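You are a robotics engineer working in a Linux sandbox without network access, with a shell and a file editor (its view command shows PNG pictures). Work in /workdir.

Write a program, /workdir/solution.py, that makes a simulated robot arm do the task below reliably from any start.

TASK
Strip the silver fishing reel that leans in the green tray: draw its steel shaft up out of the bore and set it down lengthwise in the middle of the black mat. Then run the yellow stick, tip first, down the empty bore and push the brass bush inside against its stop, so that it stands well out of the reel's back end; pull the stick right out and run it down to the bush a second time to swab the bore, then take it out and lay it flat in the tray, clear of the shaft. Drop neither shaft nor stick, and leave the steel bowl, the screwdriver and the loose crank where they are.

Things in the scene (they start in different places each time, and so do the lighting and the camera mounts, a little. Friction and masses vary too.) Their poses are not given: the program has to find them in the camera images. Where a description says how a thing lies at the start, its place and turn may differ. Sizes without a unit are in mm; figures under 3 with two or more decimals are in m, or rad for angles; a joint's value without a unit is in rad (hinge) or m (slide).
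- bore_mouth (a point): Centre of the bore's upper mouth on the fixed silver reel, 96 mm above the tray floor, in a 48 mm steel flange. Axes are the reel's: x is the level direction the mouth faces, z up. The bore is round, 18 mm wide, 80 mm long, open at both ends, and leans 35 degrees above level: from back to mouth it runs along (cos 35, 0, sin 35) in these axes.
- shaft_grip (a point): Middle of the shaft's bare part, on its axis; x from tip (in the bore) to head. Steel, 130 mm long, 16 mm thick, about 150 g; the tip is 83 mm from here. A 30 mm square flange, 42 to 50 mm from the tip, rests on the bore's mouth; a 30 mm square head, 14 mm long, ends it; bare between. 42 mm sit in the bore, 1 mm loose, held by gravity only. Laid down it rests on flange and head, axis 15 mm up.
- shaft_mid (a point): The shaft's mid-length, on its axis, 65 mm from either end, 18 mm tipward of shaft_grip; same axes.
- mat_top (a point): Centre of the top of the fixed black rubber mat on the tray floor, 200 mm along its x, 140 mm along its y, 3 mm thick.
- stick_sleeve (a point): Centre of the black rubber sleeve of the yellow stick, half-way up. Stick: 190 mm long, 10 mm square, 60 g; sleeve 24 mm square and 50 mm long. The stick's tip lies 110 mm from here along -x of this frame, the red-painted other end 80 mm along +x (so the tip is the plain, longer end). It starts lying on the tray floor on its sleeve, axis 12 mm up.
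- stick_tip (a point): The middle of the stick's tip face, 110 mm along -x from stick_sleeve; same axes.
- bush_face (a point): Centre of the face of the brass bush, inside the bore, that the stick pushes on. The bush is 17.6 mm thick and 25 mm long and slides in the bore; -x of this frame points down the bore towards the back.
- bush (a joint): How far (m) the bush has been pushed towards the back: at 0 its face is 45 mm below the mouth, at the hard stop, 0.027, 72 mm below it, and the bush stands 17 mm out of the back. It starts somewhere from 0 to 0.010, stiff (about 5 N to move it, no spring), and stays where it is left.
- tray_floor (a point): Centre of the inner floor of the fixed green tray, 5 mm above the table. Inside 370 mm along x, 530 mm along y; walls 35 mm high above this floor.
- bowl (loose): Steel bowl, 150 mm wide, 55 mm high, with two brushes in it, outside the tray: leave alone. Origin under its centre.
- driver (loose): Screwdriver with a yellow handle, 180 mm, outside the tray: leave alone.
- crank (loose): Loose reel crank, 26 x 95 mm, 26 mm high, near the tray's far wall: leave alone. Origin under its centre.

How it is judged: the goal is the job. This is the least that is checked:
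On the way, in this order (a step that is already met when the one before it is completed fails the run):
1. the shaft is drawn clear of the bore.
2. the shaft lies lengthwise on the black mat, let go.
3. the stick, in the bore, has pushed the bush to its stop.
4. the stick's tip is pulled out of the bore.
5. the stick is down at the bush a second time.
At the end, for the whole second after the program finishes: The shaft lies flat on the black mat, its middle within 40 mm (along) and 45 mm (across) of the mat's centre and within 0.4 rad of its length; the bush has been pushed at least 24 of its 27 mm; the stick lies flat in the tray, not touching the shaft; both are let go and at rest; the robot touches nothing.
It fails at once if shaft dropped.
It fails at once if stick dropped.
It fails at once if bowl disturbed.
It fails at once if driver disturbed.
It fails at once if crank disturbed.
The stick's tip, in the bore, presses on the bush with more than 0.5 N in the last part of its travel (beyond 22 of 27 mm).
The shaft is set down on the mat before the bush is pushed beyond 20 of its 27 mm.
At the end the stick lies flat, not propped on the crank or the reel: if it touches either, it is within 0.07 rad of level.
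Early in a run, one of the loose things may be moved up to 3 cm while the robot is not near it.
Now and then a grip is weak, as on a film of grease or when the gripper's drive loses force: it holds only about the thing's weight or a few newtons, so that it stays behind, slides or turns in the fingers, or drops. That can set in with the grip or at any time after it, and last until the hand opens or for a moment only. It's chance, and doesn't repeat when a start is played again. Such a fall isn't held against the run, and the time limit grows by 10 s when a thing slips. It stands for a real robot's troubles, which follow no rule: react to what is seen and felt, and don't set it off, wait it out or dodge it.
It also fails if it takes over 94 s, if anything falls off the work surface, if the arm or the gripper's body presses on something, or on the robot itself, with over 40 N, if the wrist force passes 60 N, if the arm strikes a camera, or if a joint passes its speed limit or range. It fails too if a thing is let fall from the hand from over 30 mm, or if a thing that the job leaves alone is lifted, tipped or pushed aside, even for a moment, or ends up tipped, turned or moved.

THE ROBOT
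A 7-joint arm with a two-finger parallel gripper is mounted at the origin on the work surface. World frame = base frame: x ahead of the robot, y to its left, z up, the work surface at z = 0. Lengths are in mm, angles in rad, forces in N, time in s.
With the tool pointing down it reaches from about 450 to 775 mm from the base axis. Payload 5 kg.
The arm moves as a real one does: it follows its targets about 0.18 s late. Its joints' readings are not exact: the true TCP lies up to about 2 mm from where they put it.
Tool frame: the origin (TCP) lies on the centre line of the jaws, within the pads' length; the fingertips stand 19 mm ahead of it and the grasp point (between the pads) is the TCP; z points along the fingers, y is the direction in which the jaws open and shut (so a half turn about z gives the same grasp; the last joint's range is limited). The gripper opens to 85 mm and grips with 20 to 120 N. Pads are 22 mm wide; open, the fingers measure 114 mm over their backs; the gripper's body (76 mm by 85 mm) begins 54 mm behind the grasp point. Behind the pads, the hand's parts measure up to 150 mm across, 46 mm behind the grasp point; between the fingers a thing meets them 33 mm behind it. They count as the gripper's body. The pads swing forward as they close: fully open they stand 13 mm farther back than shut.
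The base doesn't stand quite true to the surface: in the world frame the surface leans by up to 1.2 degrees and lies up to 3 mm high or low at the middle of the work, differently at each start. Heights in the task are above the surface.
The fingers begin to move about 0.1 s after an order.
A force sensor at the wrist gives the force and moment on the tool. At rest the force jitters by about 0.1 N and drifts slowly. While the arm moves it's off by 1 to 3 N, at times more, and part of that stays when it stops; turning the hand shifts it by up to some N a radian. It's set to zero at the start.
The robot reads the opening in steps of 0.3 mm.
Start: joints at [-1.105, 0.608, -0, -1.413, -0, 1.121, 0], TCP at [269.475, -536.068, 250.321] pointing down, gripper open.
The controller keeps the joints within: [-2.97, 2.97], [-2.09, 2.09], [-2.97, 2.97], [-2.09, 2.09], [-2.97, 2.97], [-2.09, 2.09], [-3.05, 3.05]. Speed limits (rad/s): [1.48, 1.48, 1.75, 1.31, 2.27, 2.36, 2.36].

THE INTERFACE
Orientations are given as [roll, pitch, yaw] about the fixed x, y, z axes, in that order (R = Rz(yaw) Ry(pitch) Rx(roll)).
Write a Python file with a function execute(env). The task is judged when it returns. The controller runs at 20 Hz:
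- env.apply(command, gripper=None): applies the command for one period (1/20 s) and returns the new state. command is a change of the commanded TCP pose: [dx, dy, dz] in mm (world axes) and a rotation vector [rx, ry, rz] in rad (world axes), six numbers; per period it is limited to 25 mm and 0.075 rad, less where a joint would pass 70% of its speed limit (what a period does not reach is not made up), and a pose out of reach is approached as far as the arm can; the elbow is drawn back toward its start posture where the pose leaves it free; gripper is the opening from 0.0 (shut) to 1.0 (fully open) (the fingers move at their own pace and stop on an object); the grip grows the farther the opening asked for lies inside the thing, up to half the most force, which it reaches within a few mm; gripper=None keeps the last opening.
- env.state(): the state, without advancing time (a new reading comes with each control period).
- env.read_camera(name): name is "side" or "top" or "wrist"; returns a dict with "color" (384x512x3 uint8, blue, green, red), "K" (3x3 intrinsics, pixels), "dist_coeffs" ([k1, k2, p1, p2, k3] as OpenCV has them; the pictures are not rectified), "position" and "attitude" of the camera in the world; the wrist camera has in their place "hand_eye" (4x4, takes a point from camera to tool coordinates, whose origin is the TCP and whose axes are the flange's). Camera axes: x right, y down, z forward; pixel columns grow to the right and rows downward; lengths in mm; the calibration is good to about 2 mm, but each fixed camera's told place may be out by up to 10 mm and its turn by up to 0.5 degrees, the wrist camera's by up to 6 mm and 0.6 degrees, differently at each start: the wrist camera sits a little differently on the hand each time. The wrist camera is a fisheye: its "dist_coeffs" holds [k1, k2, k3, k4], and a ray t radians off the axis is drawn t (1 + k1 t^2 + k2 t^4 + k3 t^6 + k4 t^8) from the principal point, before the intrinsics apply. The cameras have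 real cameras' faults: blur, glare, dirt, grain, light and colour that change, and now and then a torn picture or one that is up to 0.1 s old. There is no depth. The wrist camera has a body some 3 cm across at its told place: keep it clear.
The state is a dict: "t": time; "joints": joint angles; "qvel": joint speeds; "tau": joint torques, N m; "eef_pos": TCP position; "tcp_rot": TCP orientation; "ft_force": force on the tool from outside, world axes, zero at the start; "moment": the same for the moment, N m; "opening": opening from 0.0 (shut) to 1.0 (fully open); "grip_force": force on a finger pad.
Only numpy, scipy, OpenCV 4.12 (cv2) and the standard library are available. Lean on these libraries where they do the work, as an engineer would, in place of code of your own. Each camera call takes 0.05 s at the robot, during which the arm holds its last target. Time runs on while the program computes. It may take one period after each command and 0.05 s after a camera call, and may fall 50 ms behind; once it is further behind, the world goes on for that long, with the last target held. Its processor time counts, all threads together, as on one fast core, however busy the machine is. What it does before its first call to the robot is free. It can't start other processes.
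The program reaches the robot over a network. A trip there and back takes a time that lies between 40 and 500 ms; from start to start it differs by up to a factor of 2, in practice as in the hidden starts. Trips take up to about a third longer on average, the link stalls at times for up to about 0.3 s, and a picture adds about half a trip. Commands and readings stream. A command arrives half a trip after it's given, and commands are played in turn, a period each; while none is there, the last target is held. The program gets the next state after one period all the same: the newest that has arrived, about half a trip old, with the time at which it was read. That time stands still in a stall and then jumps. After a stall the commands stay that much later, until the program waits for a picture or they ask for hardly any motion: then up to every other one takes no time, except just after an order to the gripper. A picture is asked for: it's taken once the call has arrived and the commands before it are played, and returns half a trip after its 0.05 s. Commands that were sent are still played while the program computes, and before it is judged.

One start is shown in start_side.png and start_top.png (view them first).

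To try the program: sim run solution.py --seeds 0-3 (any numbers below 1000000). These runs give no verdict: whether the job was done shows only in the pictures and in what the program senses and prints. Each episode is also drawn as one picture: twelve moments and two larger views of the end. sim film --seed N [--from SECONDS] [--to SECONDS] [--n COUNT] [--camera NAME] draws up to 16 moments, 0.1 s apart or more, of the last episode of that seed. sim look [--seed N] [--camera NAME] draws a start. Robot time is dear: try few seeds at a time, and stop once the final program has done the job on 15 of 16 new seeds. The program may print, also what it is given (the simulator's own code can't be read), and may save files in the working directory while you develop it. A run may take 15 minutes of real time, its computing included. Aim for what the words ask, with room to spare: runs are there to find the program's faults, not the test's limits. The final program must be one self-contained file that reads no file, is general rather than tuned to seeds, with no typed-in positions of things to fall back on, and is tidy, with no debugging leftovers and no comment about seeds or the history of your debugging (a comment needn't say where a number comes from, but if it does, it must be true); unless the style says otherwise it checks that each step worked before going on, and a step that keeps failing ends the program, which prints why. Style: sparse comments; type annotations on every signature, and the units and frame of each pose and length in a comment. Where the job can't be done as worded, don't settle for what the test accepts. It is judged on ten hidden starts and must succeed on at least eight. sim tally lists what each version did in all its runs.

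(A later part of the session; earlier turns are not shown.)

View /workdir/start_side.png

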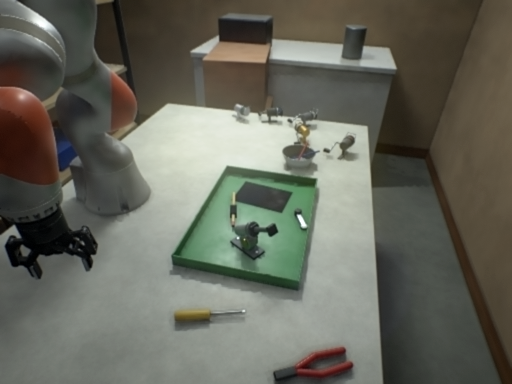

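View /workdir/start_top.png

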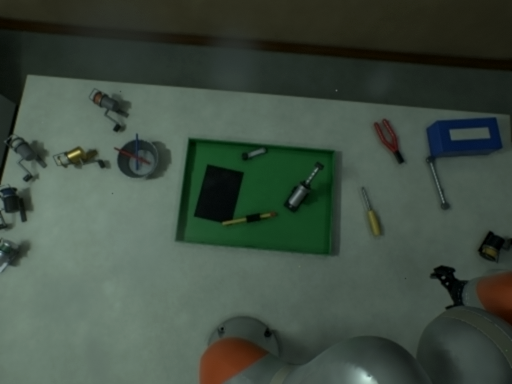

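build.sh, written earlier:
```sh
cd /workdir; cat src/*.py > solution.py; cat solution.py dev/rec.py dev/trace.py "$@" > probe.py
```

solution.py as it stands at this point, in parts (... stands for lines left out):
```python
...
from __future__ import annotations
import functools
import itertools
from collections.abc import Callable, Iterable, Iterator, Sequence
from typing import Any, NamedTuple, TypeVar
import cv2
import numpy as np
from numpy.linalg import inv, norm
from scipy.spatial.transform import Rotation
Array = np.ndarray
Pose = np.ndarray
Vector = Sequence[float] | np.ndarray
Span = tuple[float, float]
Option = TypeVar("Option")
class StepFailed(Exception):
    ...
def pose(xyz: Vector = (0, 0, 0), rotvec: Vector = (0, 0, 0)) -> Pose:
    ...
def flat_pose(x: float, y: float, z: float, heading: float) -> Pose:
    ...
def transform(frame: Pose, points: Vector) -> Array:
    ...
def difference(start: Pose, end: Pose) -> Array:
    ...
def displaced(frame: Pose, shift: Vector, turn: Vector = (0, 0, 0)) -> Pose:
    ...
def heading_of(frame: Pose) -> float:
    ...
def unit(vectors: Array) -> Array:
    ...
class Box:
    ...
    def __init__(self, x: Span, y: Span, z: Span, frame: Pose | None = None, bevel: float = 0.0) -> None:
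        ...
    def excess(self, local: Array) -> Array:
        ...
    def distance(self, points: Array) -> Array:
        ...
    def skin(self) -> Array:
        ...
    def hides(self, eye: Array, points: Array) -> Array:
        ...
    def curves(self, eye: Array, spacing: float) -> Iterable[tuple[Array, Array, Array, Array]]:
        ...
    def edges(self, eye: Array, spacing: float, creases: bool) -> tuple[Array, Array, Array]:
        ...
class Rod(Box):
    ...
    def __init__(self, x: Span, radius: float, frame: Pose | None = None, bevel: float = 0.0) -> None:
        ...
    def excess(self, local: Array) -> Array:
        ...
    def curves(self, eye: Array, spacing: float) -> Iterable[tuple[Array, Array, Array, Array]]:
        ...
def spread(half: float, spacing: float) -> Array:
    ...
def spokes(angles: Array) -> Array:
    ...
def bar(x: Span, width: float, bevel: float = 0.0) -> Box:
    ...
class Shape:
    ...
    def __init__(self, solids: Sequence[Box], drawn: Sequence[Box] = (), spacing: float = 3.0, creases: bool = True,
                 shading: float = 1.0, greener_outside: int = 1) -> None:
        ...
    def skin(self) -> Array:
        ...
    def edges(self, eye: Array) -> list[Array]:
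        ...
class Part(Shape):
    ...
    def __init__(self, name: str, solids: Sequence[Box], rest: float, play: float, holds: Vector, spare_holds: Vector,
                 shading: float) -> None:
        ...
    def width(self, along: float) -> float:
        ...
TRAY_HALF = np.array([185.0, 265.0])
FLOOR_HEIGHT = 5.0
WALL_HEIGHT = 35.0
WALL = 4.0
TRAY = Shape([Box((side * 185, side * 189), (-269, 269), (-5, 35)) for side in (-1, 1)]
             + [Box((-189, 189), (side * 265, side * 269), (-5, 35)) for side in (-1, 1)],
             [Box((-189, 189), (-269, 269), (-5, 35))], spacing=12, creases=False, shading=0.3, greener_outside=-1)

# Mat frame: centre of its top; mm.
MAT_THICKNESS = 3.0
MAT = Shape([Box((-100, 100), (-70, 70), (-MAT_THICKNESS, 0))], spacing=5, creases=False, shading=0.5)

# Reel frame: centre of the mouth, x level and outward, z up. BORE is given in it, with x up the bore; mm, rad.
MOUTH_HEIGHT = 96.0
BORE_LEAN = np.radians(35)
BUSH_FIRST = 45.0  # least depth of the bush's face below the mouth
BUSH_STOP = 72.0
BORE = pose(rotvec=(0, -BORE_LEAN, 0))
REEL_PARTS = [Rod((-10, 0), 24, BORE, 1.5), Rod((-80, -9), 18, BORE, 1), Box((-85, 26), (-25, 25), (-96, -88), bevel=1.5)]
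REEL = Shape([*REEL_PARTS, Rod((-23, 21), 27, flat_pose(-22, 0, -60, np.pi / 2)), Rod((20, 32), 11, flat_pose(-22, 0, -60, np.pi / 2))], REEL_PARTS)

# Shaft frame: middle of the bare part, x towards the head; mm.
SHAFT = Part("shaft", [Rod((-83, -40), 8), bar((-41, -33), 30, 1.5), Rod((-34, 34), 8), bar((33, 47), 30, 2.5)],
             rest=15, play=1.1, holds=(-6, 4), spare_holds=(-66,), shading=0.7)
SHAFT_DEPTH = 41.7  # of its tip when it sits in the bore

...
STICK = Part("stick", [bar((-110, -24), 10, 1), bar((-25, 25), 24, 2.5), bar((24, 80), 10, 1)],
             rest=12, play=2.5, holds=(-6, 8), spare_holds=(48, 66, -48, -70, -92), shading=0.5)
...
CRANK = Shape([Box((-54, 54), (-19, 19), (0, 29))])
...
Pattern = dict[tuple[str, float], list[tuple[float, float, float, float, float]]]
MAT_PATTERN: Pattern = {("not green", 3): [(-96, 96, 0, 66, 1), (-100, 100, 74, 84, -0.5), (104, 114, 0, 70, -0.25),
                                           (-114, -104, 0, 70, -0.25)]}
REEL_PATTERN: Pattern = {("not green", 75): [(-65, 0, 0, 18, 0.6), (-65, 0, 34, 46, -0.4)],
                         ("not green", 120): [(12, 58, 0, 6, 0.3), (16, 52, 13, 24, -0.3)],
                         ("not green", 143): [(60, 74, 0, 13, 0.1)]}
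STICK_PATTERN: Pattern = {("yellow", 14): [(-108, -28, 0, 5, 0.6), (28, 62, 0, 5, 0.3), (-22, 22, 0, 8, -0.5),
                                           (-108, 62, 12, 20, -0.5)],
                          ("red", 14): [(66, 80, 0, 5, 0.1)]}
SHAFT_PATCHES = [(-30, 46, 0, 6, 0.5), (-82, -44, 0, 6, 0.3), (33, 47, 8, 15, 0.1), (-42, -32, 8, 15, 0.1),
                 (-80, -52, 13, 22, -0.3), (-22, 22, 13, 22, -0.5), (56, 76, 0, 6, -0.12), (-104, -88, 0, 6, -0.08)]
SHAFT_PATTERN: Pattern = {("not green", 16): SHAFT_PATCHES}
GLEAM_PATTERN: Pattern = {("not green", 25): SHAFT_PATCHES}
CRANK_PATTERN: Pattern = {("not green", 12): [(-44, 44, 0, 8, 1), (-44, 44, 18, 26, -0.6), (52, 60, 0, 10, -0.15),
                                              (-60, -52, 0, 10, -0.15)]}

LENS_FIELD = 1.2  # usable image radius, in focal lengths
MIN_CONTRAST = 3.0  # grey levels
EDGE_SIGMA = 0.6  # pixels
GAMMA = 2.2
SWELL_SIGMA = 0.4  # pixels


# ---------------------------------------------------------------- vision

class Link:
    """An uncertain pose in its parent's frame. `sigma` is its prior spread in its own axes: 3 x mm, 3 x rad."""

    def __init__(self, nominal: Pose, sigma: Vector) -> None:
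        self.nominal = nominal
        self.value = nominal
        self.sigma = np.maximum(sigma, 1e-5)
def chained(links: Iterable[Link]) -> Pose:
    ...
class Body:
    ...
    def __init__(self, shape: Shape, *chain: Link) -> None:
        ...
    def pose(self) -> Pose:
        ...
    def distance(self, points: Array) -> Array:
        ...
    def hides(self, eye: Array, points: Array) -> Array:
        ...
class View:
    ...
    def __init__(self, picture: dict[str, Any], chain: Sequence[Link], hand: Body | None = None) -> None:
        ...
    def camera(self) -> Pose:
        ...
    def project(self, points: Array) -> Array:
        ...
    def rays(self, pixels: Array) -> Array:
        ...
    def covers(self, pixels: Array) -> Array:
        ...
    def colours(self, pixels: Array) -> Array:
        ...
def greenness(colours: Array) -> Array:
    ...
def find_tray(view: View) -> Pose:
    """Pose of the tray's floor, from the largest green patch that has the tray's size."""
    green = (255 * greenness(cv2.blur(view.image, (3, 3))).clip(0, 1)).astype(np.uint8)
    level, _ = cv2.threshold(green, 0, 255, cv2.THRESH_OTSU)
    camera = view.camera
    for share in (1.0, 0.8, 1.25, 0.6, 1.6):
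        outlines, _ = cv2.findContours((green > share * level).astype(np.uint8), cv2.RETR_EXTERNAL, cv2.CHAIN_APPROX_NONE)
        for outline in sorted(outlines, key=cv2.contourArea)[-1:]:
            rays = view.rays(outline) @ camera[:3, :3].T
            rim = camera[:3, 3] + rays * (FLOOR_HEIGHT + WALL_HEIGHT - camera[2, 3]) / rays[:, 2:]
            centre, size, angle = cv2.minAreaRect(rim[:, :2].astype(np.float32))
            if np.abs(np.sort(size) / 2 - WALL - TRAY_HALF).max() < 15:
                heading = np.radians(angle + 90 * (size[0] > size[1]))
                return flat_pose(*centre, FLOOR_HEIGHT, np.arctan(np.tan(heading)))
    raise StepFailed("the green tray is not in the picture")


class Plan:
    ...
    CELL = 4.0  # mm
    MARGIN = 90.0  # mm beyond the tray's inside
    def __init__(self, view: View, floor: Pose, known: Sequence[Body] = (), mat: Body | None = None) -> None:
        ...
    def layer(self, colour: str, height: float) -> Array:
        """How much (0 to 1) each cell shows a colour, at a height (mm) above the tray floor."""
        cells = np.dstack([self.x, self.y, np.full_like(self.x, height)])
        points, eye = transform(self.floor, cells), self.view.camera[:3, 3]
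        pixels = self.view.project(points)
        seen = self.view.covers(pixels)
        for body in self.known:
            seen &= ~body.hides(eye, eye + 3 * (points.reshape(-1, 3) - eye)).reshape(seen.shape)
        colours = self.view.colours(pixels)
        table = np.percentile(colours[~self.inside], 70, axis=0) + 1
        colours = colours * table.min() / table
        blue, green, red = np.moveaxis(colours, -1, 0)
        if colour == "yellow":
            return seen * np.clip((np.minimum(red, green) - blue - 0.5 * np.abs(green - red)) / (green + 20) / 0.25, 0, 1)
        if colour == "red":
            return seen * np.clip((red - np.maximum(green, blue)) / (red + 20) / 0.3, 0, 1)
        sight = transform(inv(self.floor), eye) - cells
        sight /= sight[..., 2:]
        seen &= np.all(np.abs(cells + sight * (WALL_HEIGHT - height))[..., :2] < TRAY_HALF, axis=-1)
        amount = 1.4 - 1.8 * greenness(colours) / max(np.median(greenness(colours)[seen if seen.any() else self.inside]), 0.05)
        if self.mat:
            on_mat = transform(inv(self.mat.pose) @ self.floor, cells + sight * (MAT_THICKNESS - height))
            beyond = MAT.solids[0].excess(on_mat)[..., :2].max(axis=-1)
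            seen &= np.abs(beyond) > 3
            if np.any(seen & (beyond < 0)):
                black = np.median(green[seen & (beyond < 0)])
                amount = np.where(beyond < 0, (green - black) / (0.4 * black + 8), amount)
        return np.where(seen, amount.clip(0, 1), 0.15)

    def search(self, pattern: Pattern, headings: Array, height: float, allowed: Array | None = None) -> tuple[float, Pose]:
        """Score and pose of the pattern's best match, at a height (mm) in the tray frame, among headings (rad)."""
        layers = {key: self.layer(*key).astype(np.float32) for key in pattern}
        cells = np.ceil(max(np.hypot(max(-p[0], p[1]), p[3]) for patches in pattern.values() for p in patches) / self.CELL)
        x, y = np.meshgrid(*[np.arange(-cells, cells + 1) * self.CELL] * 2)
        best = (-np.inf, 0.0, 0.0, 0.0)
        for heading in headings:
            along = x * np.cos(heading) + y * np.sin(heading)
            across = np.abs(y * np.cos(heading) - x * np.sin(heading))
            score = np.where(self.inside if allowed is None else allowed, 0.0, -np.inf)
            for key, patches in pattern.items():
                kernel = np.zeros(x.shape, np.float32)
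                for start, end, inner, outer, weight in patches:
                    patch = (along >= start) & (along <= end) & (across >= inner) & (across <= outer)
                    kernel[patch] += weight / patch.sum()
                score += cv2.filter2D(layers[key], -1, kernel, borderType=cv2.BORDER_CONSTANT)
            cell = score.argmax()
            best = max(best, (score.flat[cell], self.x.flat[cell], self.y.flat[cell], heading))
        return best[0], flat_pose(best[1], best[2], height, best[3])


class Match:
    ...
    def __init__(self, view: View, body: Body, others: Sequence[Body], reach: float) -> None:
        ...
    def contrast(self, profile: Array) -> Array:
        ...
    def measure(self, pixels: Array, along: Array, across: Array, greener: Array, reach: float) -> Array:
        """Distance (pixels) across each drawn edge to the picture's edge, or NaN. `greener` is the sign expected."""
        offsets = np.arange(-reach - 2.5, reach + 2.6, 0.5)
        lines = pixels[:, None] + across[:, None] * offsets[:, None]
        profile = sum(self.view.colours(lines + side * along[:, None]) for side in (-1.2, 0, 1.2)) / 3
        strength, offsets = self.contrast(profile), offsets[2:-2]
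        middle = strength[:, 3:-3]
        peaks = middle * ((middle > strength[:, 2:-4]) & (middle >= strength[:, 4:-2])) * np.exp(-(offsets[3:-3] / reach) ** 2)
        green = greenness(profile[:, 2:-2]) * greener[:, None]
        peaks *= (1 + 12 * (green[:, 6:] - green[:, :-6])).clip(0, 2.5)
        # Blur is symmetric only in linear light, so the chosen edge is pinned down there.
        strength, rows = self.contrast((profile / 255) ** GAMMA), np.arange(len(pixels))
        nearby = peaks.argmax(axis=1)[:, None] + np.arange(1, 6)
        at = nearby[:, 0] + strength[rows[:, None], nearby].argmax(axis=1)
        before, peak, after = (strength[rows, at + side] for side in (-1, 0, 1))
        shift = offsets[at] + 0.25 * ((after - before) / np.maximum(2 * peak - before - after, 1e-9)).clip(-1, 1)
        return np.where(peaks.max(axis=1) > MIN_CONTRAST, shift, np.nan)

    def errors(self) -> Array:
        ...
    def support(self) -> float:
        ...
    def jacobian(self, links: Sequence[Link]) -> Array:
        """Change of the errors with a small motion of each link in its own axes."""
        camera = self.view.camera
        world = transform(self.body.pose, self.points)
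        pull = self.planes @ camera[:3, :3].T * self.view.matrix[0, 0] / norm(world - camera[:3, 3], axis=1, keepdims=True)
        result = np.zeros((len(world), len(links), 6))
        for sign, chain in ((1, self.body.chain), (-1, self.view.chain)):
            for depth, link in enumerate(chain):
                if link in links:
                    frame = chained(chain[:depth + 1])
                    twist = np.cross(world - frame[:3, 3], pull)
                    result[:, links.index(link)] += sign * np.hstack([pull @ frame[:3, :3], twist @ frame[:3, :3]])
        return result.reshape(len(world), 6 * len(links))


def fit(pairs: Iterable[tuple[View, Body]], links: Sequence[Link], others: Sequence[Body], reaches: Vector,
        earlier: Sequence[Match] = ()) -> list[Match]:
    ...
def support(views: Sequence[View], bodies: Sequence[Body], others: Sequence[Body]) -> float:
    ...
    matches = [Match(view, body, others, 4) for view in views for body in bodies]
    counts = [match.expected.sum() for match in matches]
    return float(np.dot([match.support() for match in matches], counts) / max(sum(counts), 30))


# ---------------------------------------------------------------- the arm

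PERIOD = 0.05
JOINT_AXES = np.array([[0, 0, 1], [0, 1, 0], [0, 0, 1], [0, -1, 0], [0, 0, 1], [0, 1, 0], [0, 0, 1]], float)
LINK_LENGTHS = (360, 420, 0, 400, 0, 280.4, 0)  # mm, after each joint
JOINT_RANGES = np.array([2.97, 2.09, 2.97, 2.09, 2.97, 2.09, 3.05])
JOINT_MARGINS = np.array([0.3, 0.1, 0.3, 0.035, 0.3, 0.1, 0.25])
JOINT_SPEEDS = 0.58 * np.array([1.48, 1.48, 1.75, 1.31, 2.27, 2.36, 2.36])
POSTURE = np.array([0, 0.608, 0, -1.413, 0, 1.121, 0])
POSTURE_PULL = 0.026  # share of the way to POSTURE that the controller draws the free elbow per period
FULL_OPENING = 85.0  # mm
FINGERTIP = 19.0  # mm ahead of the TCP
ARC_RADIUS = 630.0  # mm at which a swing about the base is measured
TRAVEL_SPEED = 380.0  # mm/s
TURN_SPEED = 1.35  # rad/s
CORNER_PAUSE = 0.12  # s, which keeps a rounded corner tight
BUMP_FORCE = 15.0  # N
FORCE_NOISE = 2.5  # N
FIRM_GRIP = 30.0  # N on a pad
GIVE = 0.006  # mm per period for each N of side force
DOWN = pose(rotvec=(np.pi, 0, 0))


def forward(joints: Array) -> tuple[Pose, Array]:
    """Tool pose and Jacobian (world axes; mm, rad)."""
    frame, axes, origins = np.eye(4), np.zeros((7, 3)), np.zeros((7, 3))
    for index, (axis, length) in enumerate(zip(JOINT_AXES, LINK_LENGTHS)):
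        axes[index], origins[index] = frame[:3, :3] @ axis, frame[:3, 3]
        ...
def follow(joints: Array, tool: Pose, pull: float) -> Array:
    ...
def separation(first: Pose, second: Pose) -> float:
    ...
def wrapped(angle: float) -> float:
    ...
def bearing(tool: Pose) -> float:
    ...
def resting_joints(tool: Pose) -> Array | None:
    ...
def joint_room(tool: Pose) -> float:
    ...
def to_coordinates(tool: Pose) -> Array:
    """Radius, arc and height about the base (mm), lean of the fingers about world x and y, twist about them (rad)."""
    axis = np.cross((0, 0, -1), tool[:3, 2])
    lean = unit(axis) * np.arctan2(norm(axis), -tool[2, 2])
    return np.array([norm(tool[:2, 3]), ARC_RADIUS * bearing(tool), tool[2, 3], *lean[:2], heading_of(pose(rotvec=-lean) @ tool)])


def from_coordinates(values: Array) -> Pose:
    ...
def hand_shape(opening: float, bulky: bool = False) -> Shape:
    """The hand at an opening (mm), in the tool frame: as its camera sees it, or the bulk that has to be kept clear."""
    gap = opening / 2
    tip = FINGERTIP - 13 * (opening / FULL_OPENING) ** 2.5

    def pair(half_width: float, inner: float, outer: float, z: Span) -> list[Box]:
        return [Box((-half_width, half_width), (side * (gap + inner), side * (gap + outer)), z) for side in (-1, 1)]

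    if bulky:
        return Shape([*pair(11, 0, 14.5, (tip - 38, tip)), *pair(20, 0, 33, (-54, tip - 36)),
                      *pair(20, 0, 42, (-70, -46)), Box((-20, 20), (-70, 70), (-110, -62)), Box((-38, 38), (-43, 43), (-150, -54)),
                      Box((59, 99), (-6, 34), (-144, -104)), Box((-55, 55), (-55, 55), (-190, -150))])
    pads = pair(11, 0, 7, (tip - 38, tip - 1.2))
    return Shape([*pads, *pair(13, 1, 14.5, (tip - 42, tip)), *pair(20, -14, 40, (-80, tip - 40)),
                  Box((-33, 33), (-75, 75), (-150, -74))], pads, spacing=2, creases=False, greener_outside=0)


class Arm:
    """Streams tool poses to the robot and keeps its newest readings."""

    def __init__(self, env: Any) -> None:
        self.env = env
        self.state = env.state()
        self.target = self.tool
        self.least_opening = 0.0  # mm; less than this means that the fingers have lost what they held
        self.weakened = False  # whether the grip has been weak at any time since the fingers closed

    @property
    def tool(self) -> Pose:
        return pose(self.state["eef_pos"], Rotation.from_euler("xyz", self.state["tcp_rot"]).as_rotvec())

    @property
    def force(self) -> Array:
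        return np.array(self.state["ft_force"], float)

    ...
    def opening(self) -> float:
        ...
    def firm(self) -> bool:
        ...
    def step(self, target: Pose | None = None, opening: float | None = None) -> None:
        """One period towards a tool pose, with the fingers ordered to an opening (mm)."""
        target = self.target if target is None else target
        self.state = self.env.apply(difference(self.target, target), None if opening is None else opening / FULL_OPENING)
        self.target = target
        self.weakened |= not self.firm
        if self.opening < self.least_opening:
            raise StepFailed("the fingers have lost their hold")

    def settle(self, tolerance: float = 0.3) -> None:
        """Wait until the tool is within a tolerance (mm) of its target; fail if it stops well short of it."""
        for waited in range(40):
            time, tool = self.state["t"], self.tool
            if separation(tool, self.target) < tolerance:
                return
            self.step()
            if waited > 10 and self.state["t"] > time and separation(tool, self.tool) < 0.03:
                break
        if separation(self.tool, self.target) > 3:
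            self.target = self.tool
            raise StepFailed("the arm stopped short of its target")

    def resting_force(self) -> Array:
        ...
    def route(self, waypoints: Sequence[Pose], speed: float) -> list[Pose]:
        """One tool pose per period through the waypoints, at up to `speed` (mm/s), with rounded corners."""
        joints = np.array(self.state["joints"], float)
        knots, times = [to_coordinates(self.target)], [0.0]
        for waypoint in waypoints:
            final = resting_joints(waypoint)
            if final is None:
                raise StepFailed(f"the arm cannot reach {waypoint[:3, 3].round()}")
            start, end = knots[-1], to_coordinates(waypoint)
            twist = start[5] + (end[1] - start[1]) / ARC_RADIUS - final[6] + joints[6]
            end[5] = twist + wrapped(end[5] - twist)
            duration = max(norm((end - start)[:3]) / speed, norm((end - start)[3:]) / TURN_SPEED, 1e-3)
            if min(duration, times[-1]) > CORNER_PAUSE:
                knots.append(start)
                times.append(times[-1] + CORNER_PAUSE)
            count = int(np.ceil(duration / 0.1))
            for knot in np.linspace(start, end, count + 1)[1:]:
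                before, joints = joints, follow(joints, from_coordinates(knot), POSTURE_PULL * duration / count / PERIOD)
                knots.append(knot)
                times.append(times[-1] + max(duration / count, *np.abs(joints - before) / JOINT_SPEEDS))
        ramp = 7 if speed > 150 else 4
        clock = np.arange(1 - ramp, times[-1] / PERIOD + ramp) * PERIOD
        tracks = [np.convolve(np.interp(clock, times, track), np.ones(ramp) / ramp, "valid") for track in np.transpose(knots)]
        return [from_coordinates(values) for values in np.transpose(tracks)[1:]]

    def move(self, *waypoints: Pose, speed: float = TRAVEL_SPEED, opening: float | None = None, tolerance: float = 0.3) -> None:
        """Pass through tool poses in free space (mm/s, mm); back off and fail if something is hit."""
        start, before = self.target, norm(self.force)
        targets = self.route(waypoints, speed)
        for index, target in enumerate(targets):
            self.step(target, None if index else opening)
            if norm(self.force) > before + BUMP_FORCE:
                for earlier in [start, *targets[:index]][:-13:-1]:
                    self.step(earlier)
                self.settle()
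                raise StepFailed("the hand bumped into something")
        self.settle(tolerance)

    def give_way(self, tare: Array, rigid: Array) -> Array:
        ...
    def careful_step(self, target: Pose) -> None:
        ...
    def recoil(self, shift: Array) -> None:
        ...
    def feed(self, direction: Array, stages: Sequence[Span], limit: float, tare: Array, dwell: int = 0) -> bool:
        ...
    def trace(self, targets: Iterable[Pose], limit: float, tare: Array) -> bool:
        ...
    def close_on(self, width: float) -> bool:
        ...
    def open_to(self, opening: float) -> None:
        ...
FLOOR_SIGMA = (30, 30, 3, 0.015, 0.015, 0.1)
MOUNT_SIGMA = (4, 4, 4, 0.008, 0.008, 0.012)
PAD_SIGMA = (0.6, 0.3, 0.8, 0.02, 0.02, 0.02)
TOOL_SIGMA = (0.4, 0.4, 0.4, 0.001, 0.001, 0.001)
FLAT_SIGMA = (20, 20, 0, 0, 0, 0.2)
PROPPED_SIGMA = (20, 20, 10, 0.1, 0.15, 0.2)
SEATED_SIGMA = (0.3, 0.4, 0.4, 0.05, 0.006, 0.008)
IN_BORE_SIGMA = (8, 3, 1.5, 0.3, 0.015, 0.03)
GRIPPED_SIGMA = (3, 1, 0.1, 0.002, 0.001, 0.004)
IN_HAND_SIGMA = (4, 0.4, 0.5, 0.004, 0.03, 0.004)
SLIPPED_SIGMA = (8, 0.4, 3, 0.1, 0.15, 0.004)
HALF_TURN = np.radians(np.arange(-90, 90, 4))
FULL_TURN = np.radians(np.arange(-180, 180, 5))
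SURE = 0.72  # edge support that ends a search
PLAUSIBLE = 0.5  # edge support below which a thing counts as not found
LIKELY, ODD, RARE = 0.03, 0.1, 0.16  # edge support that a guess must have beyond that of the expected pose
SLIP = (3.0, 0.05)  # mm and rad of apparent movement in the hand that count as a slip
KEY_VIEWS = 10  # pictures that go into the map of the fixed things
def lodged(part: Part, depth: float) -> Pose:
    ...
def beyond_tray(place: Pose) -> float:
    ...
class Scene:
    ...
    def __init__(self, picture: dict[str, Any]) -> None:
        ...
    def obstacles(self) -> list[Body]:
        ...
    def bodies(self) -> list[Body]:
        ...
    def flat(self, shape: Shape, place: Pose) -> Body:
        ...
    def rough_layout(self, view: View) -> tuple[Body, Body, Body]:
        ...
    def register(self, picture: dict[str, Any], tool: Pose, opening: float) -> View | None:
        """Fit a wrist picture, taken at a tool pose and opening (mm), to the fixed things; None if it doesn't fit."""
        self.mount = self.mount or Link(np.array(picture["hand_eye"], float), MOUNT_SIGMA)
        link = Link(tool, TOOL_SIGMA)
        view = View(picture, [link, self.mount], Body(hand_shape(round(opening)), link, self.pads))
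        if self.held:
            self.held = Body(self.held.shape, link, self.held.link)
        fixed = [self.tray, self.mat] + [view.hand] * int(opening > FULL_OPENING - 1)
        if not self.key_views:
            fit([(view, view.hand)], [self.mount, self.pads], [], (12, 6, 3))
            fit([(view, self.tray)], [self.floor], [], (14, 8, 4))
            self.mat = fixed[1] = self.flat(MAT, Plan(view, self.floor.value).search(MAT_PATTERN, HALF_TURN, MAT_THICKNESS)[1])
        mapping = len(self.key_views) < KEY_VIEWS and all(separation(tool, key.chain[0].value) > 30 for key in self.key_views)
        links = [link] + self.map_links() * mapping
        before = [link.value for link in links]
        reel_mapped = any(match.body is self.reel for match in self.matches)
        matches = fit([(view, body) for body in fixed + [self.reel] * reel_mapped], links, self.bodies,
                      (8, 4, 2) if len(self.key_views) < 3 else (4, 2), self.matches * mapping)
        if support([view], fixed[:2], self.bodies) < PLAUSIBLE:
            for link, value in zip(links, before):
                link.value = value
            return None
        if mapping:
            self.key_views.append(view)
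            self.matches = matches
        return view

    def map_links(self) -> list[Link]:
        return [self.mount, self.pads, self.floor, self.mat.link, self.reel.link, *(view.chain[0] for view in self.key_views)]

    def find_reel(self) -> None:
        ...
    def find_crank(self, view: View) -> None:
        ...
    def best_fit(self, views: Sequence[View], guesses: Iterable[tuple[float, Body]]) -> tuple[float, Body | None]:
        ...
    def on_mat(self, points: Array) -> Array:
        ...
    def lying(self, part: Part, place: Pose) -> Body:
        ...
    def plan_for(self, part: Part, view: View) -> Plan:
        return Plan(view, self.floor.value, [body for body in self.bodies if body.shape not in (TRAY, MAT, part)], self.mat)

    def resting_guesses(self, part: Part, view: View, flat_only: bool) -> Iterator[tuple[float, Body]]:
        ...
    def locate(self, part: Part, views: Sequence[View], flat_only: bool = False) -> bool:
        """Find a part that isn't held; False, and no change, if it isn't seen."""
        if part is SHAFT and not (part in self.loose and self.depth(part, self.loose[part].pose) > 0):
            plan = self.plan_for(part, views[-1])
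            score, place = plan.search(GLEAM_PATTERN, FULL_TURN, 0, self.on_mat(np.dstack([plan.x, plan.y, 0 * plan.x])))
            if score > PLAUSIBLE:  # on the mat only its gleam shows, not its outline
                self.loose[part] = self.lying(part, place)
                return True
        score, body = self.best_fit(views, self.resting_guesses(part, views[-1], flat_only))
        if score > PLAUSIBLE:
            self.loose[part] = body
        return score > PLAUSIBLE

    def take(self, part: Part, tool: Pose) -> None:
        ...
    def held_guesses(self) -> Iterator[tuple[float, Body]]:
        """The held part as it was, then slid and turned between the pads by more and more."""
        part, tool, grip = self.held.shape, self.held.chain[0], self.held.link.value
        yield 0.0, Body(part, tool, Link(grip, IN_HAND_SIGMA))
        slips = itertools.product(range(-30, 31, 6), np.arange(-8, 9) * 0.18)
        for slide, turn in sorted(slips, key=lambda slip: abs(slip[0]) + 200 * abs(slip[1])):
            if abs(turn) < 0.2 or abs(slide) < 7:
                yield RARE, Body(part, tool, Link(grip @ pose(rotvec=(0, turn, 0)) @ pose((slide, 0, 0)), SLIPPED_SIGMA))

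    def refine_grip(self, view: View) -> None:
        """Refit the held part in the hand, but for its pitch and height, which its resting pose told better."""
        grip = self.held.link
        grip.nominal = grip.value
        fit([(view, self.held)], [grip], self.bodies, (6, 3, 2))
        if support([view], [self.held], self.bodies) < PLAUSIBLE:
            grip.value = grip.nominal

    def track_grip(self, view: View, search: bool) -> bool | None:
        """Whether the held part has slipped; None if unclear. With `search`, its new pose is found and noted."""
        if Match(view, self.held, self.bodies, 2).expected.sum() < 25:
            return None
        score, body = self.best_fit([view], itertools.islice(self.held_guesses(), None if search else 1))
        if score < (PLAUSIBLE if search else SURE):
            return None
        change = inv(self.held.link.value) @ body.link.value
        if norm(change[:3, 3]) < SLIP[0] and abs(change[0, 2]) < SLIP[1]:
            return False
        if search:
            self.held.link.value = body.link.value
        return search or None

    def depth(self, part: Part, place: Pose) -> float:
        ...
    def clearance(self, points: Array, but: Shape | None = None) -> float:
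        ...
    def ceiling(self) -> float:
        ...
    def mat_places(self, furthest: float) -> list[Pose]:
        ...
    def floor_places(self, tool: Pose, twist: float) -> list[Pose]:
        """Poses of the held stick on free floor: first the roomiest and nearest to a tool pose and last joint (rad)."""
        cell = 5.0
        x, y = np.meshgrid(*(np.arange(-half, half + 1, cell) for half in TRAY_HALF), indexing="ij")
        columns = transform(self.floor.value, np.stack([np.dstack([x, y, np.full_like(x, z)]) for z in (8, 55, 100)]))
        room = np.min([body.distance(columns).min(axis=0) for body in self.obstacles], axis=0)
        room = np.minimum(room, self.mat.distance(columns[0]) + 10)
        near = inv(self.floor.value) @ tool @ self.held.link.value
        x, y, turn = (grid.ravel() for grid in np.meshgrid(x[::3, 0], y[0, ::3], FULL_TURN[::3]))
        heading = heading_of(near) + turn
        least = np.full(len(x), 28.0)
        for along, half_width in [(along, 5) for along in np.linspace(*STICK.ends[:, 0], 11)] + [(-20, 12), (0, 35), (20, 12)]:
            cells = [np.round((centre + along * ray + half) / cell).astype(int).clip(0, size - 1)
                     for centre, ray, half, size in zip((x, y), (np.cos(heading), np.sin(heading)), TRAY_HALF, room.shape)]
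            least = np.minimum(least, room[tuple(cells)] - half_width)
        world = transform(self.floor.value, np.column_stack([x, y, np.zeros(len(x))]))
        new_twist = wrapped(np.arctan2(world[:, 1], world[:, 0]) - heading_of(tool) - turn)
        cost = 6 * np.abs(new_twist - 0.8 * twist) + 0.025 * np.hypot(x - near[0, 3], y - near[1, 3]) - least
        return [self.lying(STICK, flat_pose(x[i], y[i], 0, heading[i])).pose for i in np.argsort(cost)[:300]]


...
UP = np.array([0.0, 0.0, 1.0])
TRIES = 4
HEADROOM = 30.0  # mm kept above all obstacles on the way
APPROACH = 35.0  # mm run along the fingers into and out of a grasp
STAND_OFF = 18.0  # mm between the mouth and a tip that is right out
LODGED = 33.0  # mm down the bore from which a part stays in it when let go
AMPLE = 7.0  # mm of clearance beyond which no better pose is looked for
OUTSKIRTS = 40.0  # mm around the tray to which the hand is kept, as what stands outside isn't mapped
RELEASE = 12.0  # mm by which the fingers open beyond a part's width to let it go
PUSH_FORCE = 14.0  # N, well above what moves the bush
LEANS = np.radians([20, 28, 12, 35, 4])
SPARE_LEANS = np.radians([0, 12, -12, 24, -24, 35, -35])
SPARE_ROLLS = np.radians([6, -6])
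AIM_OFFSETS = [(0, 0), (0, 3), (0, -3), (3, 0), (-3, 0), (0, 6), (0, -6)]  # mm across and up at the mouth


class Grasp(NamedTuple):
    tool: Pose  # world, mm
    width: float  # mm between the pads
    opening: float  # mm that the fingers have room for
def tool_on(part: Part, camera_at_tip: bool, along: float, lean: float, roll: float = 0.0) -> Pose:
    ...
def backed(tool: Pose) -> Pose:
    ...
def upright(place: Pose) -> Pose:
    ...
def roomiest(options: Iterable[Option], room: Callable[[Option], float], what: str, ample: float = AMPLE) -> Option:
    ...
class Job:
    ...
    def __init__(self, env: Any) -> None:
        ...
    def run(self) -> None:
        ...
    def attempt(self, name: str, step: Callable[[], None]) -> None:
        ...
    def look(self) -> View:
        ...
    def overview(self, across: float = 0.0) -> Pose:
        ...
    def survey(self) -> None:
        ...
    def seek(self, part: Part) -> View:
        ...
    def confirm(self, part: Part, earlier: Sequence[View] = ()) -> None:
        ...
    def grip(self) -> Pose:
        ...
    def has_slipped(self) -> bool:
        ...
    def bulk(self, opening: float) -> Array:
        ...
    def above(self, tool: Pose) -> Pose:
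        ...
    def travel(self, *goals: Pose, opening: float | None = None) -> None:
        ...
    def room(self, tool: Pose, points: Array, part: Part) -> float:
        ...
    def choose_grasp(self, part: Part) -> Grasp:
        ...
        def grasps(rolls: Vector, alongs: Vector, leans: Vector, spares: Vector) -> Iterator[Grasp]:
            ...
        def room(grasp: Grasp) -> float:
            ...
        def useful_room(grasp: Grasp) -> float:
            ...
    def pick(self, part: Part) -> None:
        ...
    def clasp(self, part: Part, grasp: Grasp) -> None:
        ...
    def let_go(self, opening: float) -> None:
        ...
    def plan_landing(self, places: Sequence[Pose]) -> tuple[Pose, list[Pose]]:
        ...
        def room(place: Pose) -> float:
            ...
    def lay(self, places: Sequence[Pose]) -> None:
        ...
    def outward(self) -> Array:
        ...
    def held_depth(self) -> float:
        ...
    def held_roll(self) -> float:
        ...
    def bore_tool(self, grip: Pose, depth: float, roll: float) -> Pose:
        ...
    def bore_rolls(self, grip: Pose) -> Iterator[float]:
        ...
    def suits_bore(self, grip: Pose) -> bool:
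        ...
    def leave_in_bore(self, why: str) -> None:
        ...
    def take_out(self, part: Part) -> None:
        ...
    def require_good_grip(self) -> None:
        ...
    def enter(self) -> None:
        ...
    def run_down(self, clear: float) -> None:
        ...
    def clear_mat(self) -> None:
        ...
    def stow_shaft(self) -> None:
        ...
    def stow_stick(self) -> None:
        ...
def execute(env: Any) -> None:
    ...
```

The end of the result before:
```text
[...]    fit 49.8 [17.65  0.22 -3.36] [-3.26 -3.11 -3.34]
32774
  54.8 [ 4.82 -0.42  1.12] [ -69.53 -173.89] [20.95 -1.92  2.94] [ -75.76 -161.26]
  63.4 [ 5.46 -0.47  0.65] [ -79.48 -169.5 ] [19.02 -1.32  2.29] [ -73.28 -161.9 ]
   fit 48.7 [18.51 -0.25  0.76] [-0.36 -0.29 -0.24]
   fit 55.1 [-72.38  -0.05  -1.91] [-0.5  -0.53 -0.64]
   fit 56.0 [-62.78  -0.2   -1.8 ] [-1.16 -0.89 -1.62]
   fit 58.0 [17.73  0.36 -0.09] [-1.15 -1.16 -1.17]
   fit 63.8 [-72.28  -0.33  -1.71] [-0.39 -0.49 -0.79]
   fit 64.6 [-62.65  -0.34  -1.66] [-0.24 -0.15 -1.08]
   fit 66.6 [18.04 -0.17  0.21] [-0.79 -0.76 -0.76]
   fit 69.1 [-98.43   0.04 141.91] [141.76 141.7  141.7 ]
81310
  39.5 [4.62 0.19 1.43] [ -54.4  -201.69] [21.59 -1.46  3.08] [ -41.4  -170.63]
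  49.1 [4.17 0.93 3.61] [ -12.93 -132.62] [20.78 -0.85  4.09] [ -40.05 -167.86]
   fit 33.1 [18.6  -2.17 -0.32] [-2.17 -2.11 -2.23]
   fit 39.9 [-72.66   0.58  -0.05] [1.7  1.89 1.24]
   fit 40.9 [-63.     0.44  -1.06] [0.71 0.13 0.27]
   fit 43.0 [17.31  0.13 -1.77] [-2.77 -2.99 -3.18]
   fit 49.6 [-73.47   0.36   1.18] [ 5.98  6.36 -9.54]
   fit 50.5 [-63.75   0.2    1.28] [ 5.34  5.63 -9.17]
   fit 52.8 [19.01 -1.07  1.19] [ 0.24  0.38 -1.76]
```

```bash
cd /workdir; python3 - <<'E'
exec(open('/tmp/ed.py').read())
sub('src/b_models.py',
("Rod((-80, -9), 18, BORE, 1), Box((-85","Rod((-80, -9), 18, BORE, 1),\n              Box((-85"),
("REEL = Shape([*REEL_PARTS, Rod((-23, 21), 27, flat_pose(-22, 0, -60, np.pi / 2)), Rod((20, 32), 11, flat_pose(-22, 0, -60, np.pi / 2))], REEL_PARTS)",
 "SPOOL = flat_pose(-22, 0, -60, np.pi / 2)\nREEL = Shape([*REEL_PARTS, Rod((-23, 21), 27, SPOOL), Rod((20, 32), 11, SPOOL)], REEL_PARTS)"),
("BORE is given in it, with x up the bore; mm, rad.","BORE and SPOOL are in it, x along their axes; mm, rad."),
('''
LENS_FIELD = 1.2  # usable image radius, in focal lengths
MIN_CONTRAST = 3.0  # grey levels
EDGE_SIGMA = 0.6  # pixels
GAMMA = 2.2
SWELL_SIGMA = 0.4  # pixels
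''',''))
sub('src/c_vision.py',
('''class Link:''','''LENS_FIELD = 1.2  # usable image radius, in focal lengths
MIN_CONTRAST = 3.0  # grey levels
EDGE_SIGMA = 0.6  # pixels
SWELL_SIGMA = 0.4  # pixels
GAMMA = 2.2


class Link:'''),
("        outlines, _ = cv2.findContours((green > share * level).astype(np.uint8), cv2","        mask = (green > share * level).astype(np.uint8)\n        outlines, _ = cv2.findContours(mask, cv2"),
("            return seen * np.clip((np.minimum(red, green) - blue - 0.5 * np.abs(green - red)) / (green + 20) / 0.25, 0, 1)",
 "            yellow = np.minimum(red, green) - blue - 0.5 * np.abs(green - red)\n            return seen * np.clip(yellow / (green + 20) / 0.25, 0, 1)"),
("        amount = 1.4 - 1.8 * greenness(colours) / max(np.median(greenness(colours)[seen if seen.any() else self.inside]), 0.05)",
 "        tint = greenness(colours)\n        amount = 1.4 - 1.8 * tint / max(np.median(tint[seen if seen.any() else self.inside]), 0.05)"),
("height: float, allowed: Array | None = None) ->","height: float,\n               allowed: Array | None = None) ->"),
("        cells = np.ceil(max(np.hypot(max(-p[0], p[1]), p[3]) for patches in pattern.values() for p in patches) / self.CELL)",
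 "        reach = max(np.hypot(max(-start, end), outer) for start, end, _, outer, _ in itertools.chain(*pattern.values()))\n        cells = np.ceil(reach / self.CELL)"),
("(middle >= strength[:, 4:-2])) * np.exp(","(middle >= strength[:, 4:-2]))\n        peaks = peaks * np.exp("),
("        pull = self.planes @ camera[:3, :3].T * self.view.matrix[0, 0] / norm(world - camera[:3, 3], axis=1, keepdims=True)",
 "        ranges = norm(world - camera[:3, 3], axis=1, keepdims=True)\n        pull = self.planes @ camera[:3, :3].T * self.view.matrix[0, 0] / ranges"))
sub('src/d_arm.py',
("    return np.array([norm(tool[:2, 3]), ARC_RADIUS * bearing(tool), tool[2, 3], *lean[:2], heading_of(pose(rotvec=-lean) @ tool)])",
 "    twist = heading_of(pose(rotvec=-lean) @ tool)\n    return np.array([norm(tool[:2, 3]), ARC_RADIUS * bearing(tool), tool[2, 3], *lean[:2], twist])"),
('''        return Shape([*pair(11, 0, 14.5, (tip - 38, tip)), *pair(20, 0, 33, (-54, tip - 36)),
                      *pair(20, 0, 42, (-70, -46)), Box((-20, 20), (-70, 70), (-110, -62)), Box((-38, 38), (-43, 43), (-150, -54)),
                      Box((59, 99), (-6, 34), (-144, -104)), Box((-55, 55), (-55, 55), (-190, -150))])
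''','''        fingers = pair(11, 0, 14.5, (tip - 38, tip)) + pair(20, 0, 33, (-54, tip - 36)) + pair(20, 0, 42, (-70, -46))
        body = [Box((-20, 20), (-70, 70), (-110, -62)), Box((-38, 38), (-43, 43), (-150, -54))]
        camera, wrist = Box((59, 99), (-6, 34), (-144, -104)), Box((-55, 55), (-55, 55), (-190, -150))
        return Shape([*fingers, *body, camera, wrist])
'''),
("        self.state = self.env.apply(difference(self.target, target), None if opening is None else opening / FULL_OPENING)",
 "        gripper = None if opening is None else opening / FULL_OPENING\n        self.state = self.env.apply(difference(self.target, target), gripper)"),
('''            for knot in np.linspace(start, end, count + 1)[1:]:
                before, joints = joints, follow(joints, from_coordinates(knot), POSTURE_PULL * duration / count / PERIOD)''',
'''            interval = duration / count
            for knot in np.linspace(start, end, count + 1)[1:]:
                before, joints = joints, follow(joints, from_coordinates(knot), POSTURE_PULL * interval / PERIOD)'''),
("max(duration / count, *np","max(interval, *np"),
('''        tracks = [np.convolve(np.interp(clock, times, track), np.ones(ramp) / ramp, "valid") for track in np.transpose(knots)]''',
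'''        tracks = [np.convolve(np.interp(clock, times, track), np.ones(ramp) / ramp, "valid")
                  for track in np.transpose(knots)]'''),
("opening: float | None = None, tolerance: float = 0.3) -> None:","opening: float | None = None,\n             tolerance: float = 0.3) -> None:"),
("PERIOD = 0.05\n","PERIOD = 0.05  # s\n"),
("2.09, 3.05])\n","2.09, 3.05])  # rad\n"),("0.1, 0.25])\n","0.1, 0.25])  # rad\n"),("2.36, 2.36])\n","2.36, 2.36])  # rad/s\n"),("1.121, 0])\n","1.121, 0])  # rad\n"),
("DOWN = pose(rotvec=(np.pi, 0, 0))\n","DOWN = pose(rotvec=(np.pi, 0, 0))  # the tool pointing down, in a frame whose z is up\n"),
("        self.target = self.tool\n        self.least","        self.target = self.tool  # the commanded tool pose; world, mm\n        self.least"),
('''    def tool(self) -> Pose:
''','''    def tool(self) -> Pose:
        """Tool pose as the joints tell it; world, mm."""
'''),
('''    def force(self) -> Array:
''','''    def force(self) -> Array:
        """Force on the tool; world axes, N."""
'''))
sub('src/e_scene.py',
("            self.mat = fixed[1] = self.flat(MAT, Plan(view, self.floor.value).search(MAT_PATTERN, HALF_TURN, MAT_THICKNESS)[1])",
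 "            _, place = Plan(view, self.floor.value).search(MAT_PATTERN, HALF_TURN, MAT_THICKNESS)\n            self.mat = fixed[1] = self.flat(MAT, place)"),
("        mapping = len(self.key_views) < KEY_VIEWS and all(separation(tool, key.chain[0].value) > 30 for key in self.key_views)",
 "        new_viewpoint = all(separation(tool, key.chain[0].value) > 30 for key in self.key_views)\n        mapping = new_viewpoint and len(self.key_views) < KEY_VIEWS"),
("        return [self.mount, self.pads, self.floor, self.mat.link, self.reel.link, *(view.chain[0] for view in self.key_views)]",
 "        tools = [view.chain[0] for view in self.key_views]\n        return [self.mount, self.pads, self.floor, self.mat.link, self.reel.link, *tools]"),
("        return Plan(view, self.floor.value, [body for body in self.bodies if body.shape not in (TRAY, MAT, part)], self.mat)",
 "        others = [body for body in self.bodies if body.shape not in (TRAY, MAT, part)]\n        return Plan(view, self.floor.value, others, self.mat)"),
("            score, place = plan.search(GLEAM_PATTERN, FULL_TURN, 0, self.on_mat(np.dstack([plan.x, plan.y, 0 * plan.x])))",
 "            headings = HALF_TURN + heading_of(self.loose[part].link.value) if part in self.loose else FULL_TURN\n            score, place = plan.search(GLEAM_PATTERN, headings, 0, self.on_mat(np.dstack([plan.x, plan.y, 0 * plan.x])))"),
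("                yield RARE, Body(part, tool, Link(grip @ pose(rotvec=(0, turn, 0)) @ pose((slide, 0, 0)), SLIPPED_SIGMA))",
 "                slipped = grip @ pose(rotvec=(0, turn, 0)) @ pose((slide, 0, 0))\n                yield RARE, Body(part, tool, Link(slipped, SLIPPED_SIGMA))"),
('''        for along, half_width in [(along, 5) for along in np.linspace(*STICK.ends[:, 0], 11)] + [(-20, 12), (0, 35), (20, 12)]:
            cells = [np.round((centre + along * ray + half) / cell).astype(int).clip(0, size - 1)
                     for centre, ray, half, size in zip((x, y), (np.cos(heading), np.sin(heading)), TRAY_HALF, room.shape)]
            least = np.minimum(least, room[tuple(cells)] - half_width)
''','''        sleeve_and_fingers = [(-20, 12), (0, 35), (20, 12)]  # stick frame: place along x and half width, mm
        for along, half_width in [(along, 5) for along in np.linspace(*STICK.ends[:, 0], 11)] + sleeve_and_fingers:
            cells = (np.array([x + along * np.cos(heading), y + along * np.sin(heading)]) + TRAY_HALF[:, None]) / cell
            least = np.minimum(least, map_coordinates(room, cells, order=0, mode="nearest") - half_width)
'''),
("        cell = 5.0\n","        cell = 5.0  # mm\n"),
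('''    def refine_grip(self, view: View) -> None:
        """Refit the held part in the hand, but for its pitch and height, which its resting pose told better."""
        grip = self.held.link
        grip.nominal = grip.value
''','''    def refine_grip(self, view: View, sigma: Vector = GRIPPED_SIGMA) -> None:
        """Refit the held part in the hand; by default not its pitch and height, which its resting pose told better."""
        grip = self.held.link
        grip.nominal, grip.sigma = grip.value, np.array(sigma)
'''),
('''            self.held.link.value = body.link.value
''','''            self.held.link.value = body.link.value
            self.refine_grip(view, SLIPPED_SIGMA)
'''))
sub('src/f_job.py',
("[(0, 0), (0, 3), (0, -3), (3, 0), (-3, 0), (0, 6), (0, -6)]","[(0, 0), (0, 3.5), (0, -3.5), (0, 7), (0, -7), (3, 0), (-3, 0)]"))
E
sh dev/build.sh dev/fault.py /tmp/h.py;awk 'length>120{print FILENAME":"FNR": "$0}' solution.py; python3 dev/fake.py 2 '[*range(1,7)]' | cut -c1-160;  sim run probe.py --seeds 11 | cut -c1-190 | grep -v "has_slipped: False\|sig 4.0"
```

```text
seed 11: stopped at 61.40 s: the program stopped with an error, or used up its computing time (61.4 s, 3.64 s of it while the program computed)
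  peaks (forces smoothed over 0.04 s; joint_speed as a share of its limit): {'wrist_N': 28.66, 'joint_speed': 0.58}
  printed:
    Traceback (most recent call last):
      File "/workdir/probe.py", line 1592, in execute
        try: _execute(_ENV)
             ~~~~~~~~^^^^^^
      File "/workdir/probe.py", line 1541, in execute
        Job(env).run()
        ~~~~~~~~~~~~^^
      File "/workdir/probe.py", line 1195, in run
        self.attempt("putting the stick away", self.stow_stick)
        ~~~~~~~~~~~~^^^^^^^^^^^^^^^^^^^^^^^^^^^^^^^^^^^^^^^^^^^
      File "/workdir/probe.py", line 1202, in attempt
        return step()
      File "/workdir/probe.py", line 1532, in stow_stick
        self.lay(self.scene.floor_places(self.arm.target, self.arm.state["joints"][6]))
                 ~~~~~~~~~~~~~~~~~~~~~~~^^^^^^^^^^^^^^^^^^^^^^^^^^^^^^^^^^^^^^^^^^^^^^
      File "/workdir/probe.py", line 1109, in floor_places
        least = np.minimum(least, map_coordinates(room, cells, order=0, mode="nearest") - half_width)
                                  ^^^^^^^^^^^^^^^
    NameError: name 'map_coordinates' is not defined. Did you mean: 'to_coordinates'?
      5.9-  6.3 cpu0.31 find_reel: [ 589.56 -173.1    98.82] 0.23 sup 0.76 mount [-2.71 -4.32 -3.69  0.11 -0.07 -0.53]
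      6.3-  6.6 cpu0.30 best_fit: stick sup 0.88 sig 20.0/0.0 dev [ 1.98 -3.92  0.   -0.    0.   -1.05]
      6.7-  6.7 cpu0.02 choose_grasp: [ 639.16 -165.73  126.5     0.04   -0.2     0.23] w 16.0 open 38.0 room 22 cam@tip False
      8.9-  8.9 cpu0.02 best_fit: shaft sup 0.90 sig 0.3/0.4 dev [-0.21 -0.31  0.04  1.03 -0.33  0.22]
      9.0-  9.0 cpu0.01 choose_grasp: [ 639.29 -165.36  126.5     0.05   -0.21    0.24] w 16.0 open 38.0 room 22 cam@tip False
     11.3- 12.2 cpu0.02 close_on: 13.7 58N F [-1.29  1.26  3.35] err [-0.02 -0.08 -0.04]
     12.5- 12.7 cpu0.01 feed: [10 40] stop=False axial 2.7 side 3.5
     16.7- 17.0 cpu0.33 best_fit: stick sup 0.49 sig 20.0/0.0 dev [-0.81 -3.88 -0.    0.    0.   -0.3 ]
     19.0- 20.3 cpu0.03 feed: [6.  2.5] stop=True axial 7.2 side 1.3
     22.3- 22.5 cpu0.15 choose_grasp: [429.12 210.88  21.84  -0.    -0.01   1.46] w 24.0 open 36.0 room 6 cam@tip True
     24.6- 24.6 cpu0.02 best_fit: stick sup 0.97 sig 20.0/0.0 dev [ 1.78  2.43  0.   -0.   -0.    0.26]
     24.7- 24.8 cpu0.13 choose_grasp: [429.91 207.36  21.84  -0.    -0.01   1.47] w 24.0 open 36.0 room 6 cam@tip True
     27.3- 28.2 cpu0.02 close_on: 22.5 58N F [-3.13 -0.29 10.65] err [-0.02  0.04  0.27]
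    INJECT 29.9417 [457.51 116.03 178.68]
    30.8 s, pushing the bush: the fingers have lost their hold
     33.9- 34.2 cpu0.29 best_fit: stick sup 0.82 sig 20.0/0.0 dev [-1.65  1.14  0.    0.   -0.   -2.05]
     34.2- 34.2 cpu0.05 choose_grasp: [482.26  -1.41  27.23  -0.01  -0.08  -0.04] w 24.0 open 46.0 room 13 cam@tip True
     35.6- 35.6 cpu0.03 best_fit: stick sup 0.87 sig 20.0/0.0 dev [-0.08 -0.12 -0.    0.   -0.   -0.02]
     35.7- 35.8 cpu0.05 choose_grasp: [482.25  -1.2   26.97  -0.01  -0.08  -0.04] w 24.0 open 46.0 room 13 cam@tip True
     38.2- 39.2 cpu0.02 close_on: 22.5 58N F [-2.89  0.11 10.61] err [-0.04  0.    0.18]
     45.5- 49.3 cpu0.08 feed: [38.  40.  27.5 18.   8.5  5. ] stop=True axial 17.5 side 2.3
     49.7- 50.0 cpu0.01 feed: [10 40] stop=False axial 0.7 side 1.5
     54.8- 58.1 cpu0.08 feed: [59.  40.   6.5 18.   8.5  5. ] stop=True axial 16.6 side 2.4
     58.5- 58.8 cpu0.00 feed: [10 40] stop=False axial 0.0 side 1.6
    saved data/r75046.pkl
seed 11 drawn, picture: /workdir/pics/film_23_11.png
1 run
Traceback (most recent call last):
  File "/workdir/dev/fake.py", line 47, in <module>
    try: job.run()
         ~~~~~~~^^
  File "<string>", line 1195, in run
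  File "<string>", line 1202, in attempt
  File "<string>", line 1532, in stow_stick
  File "<string>", line 1109, in floor_places
NameError: name 'map_coordinates' is not defined. Did you mean: 'to_coordinates'?
```

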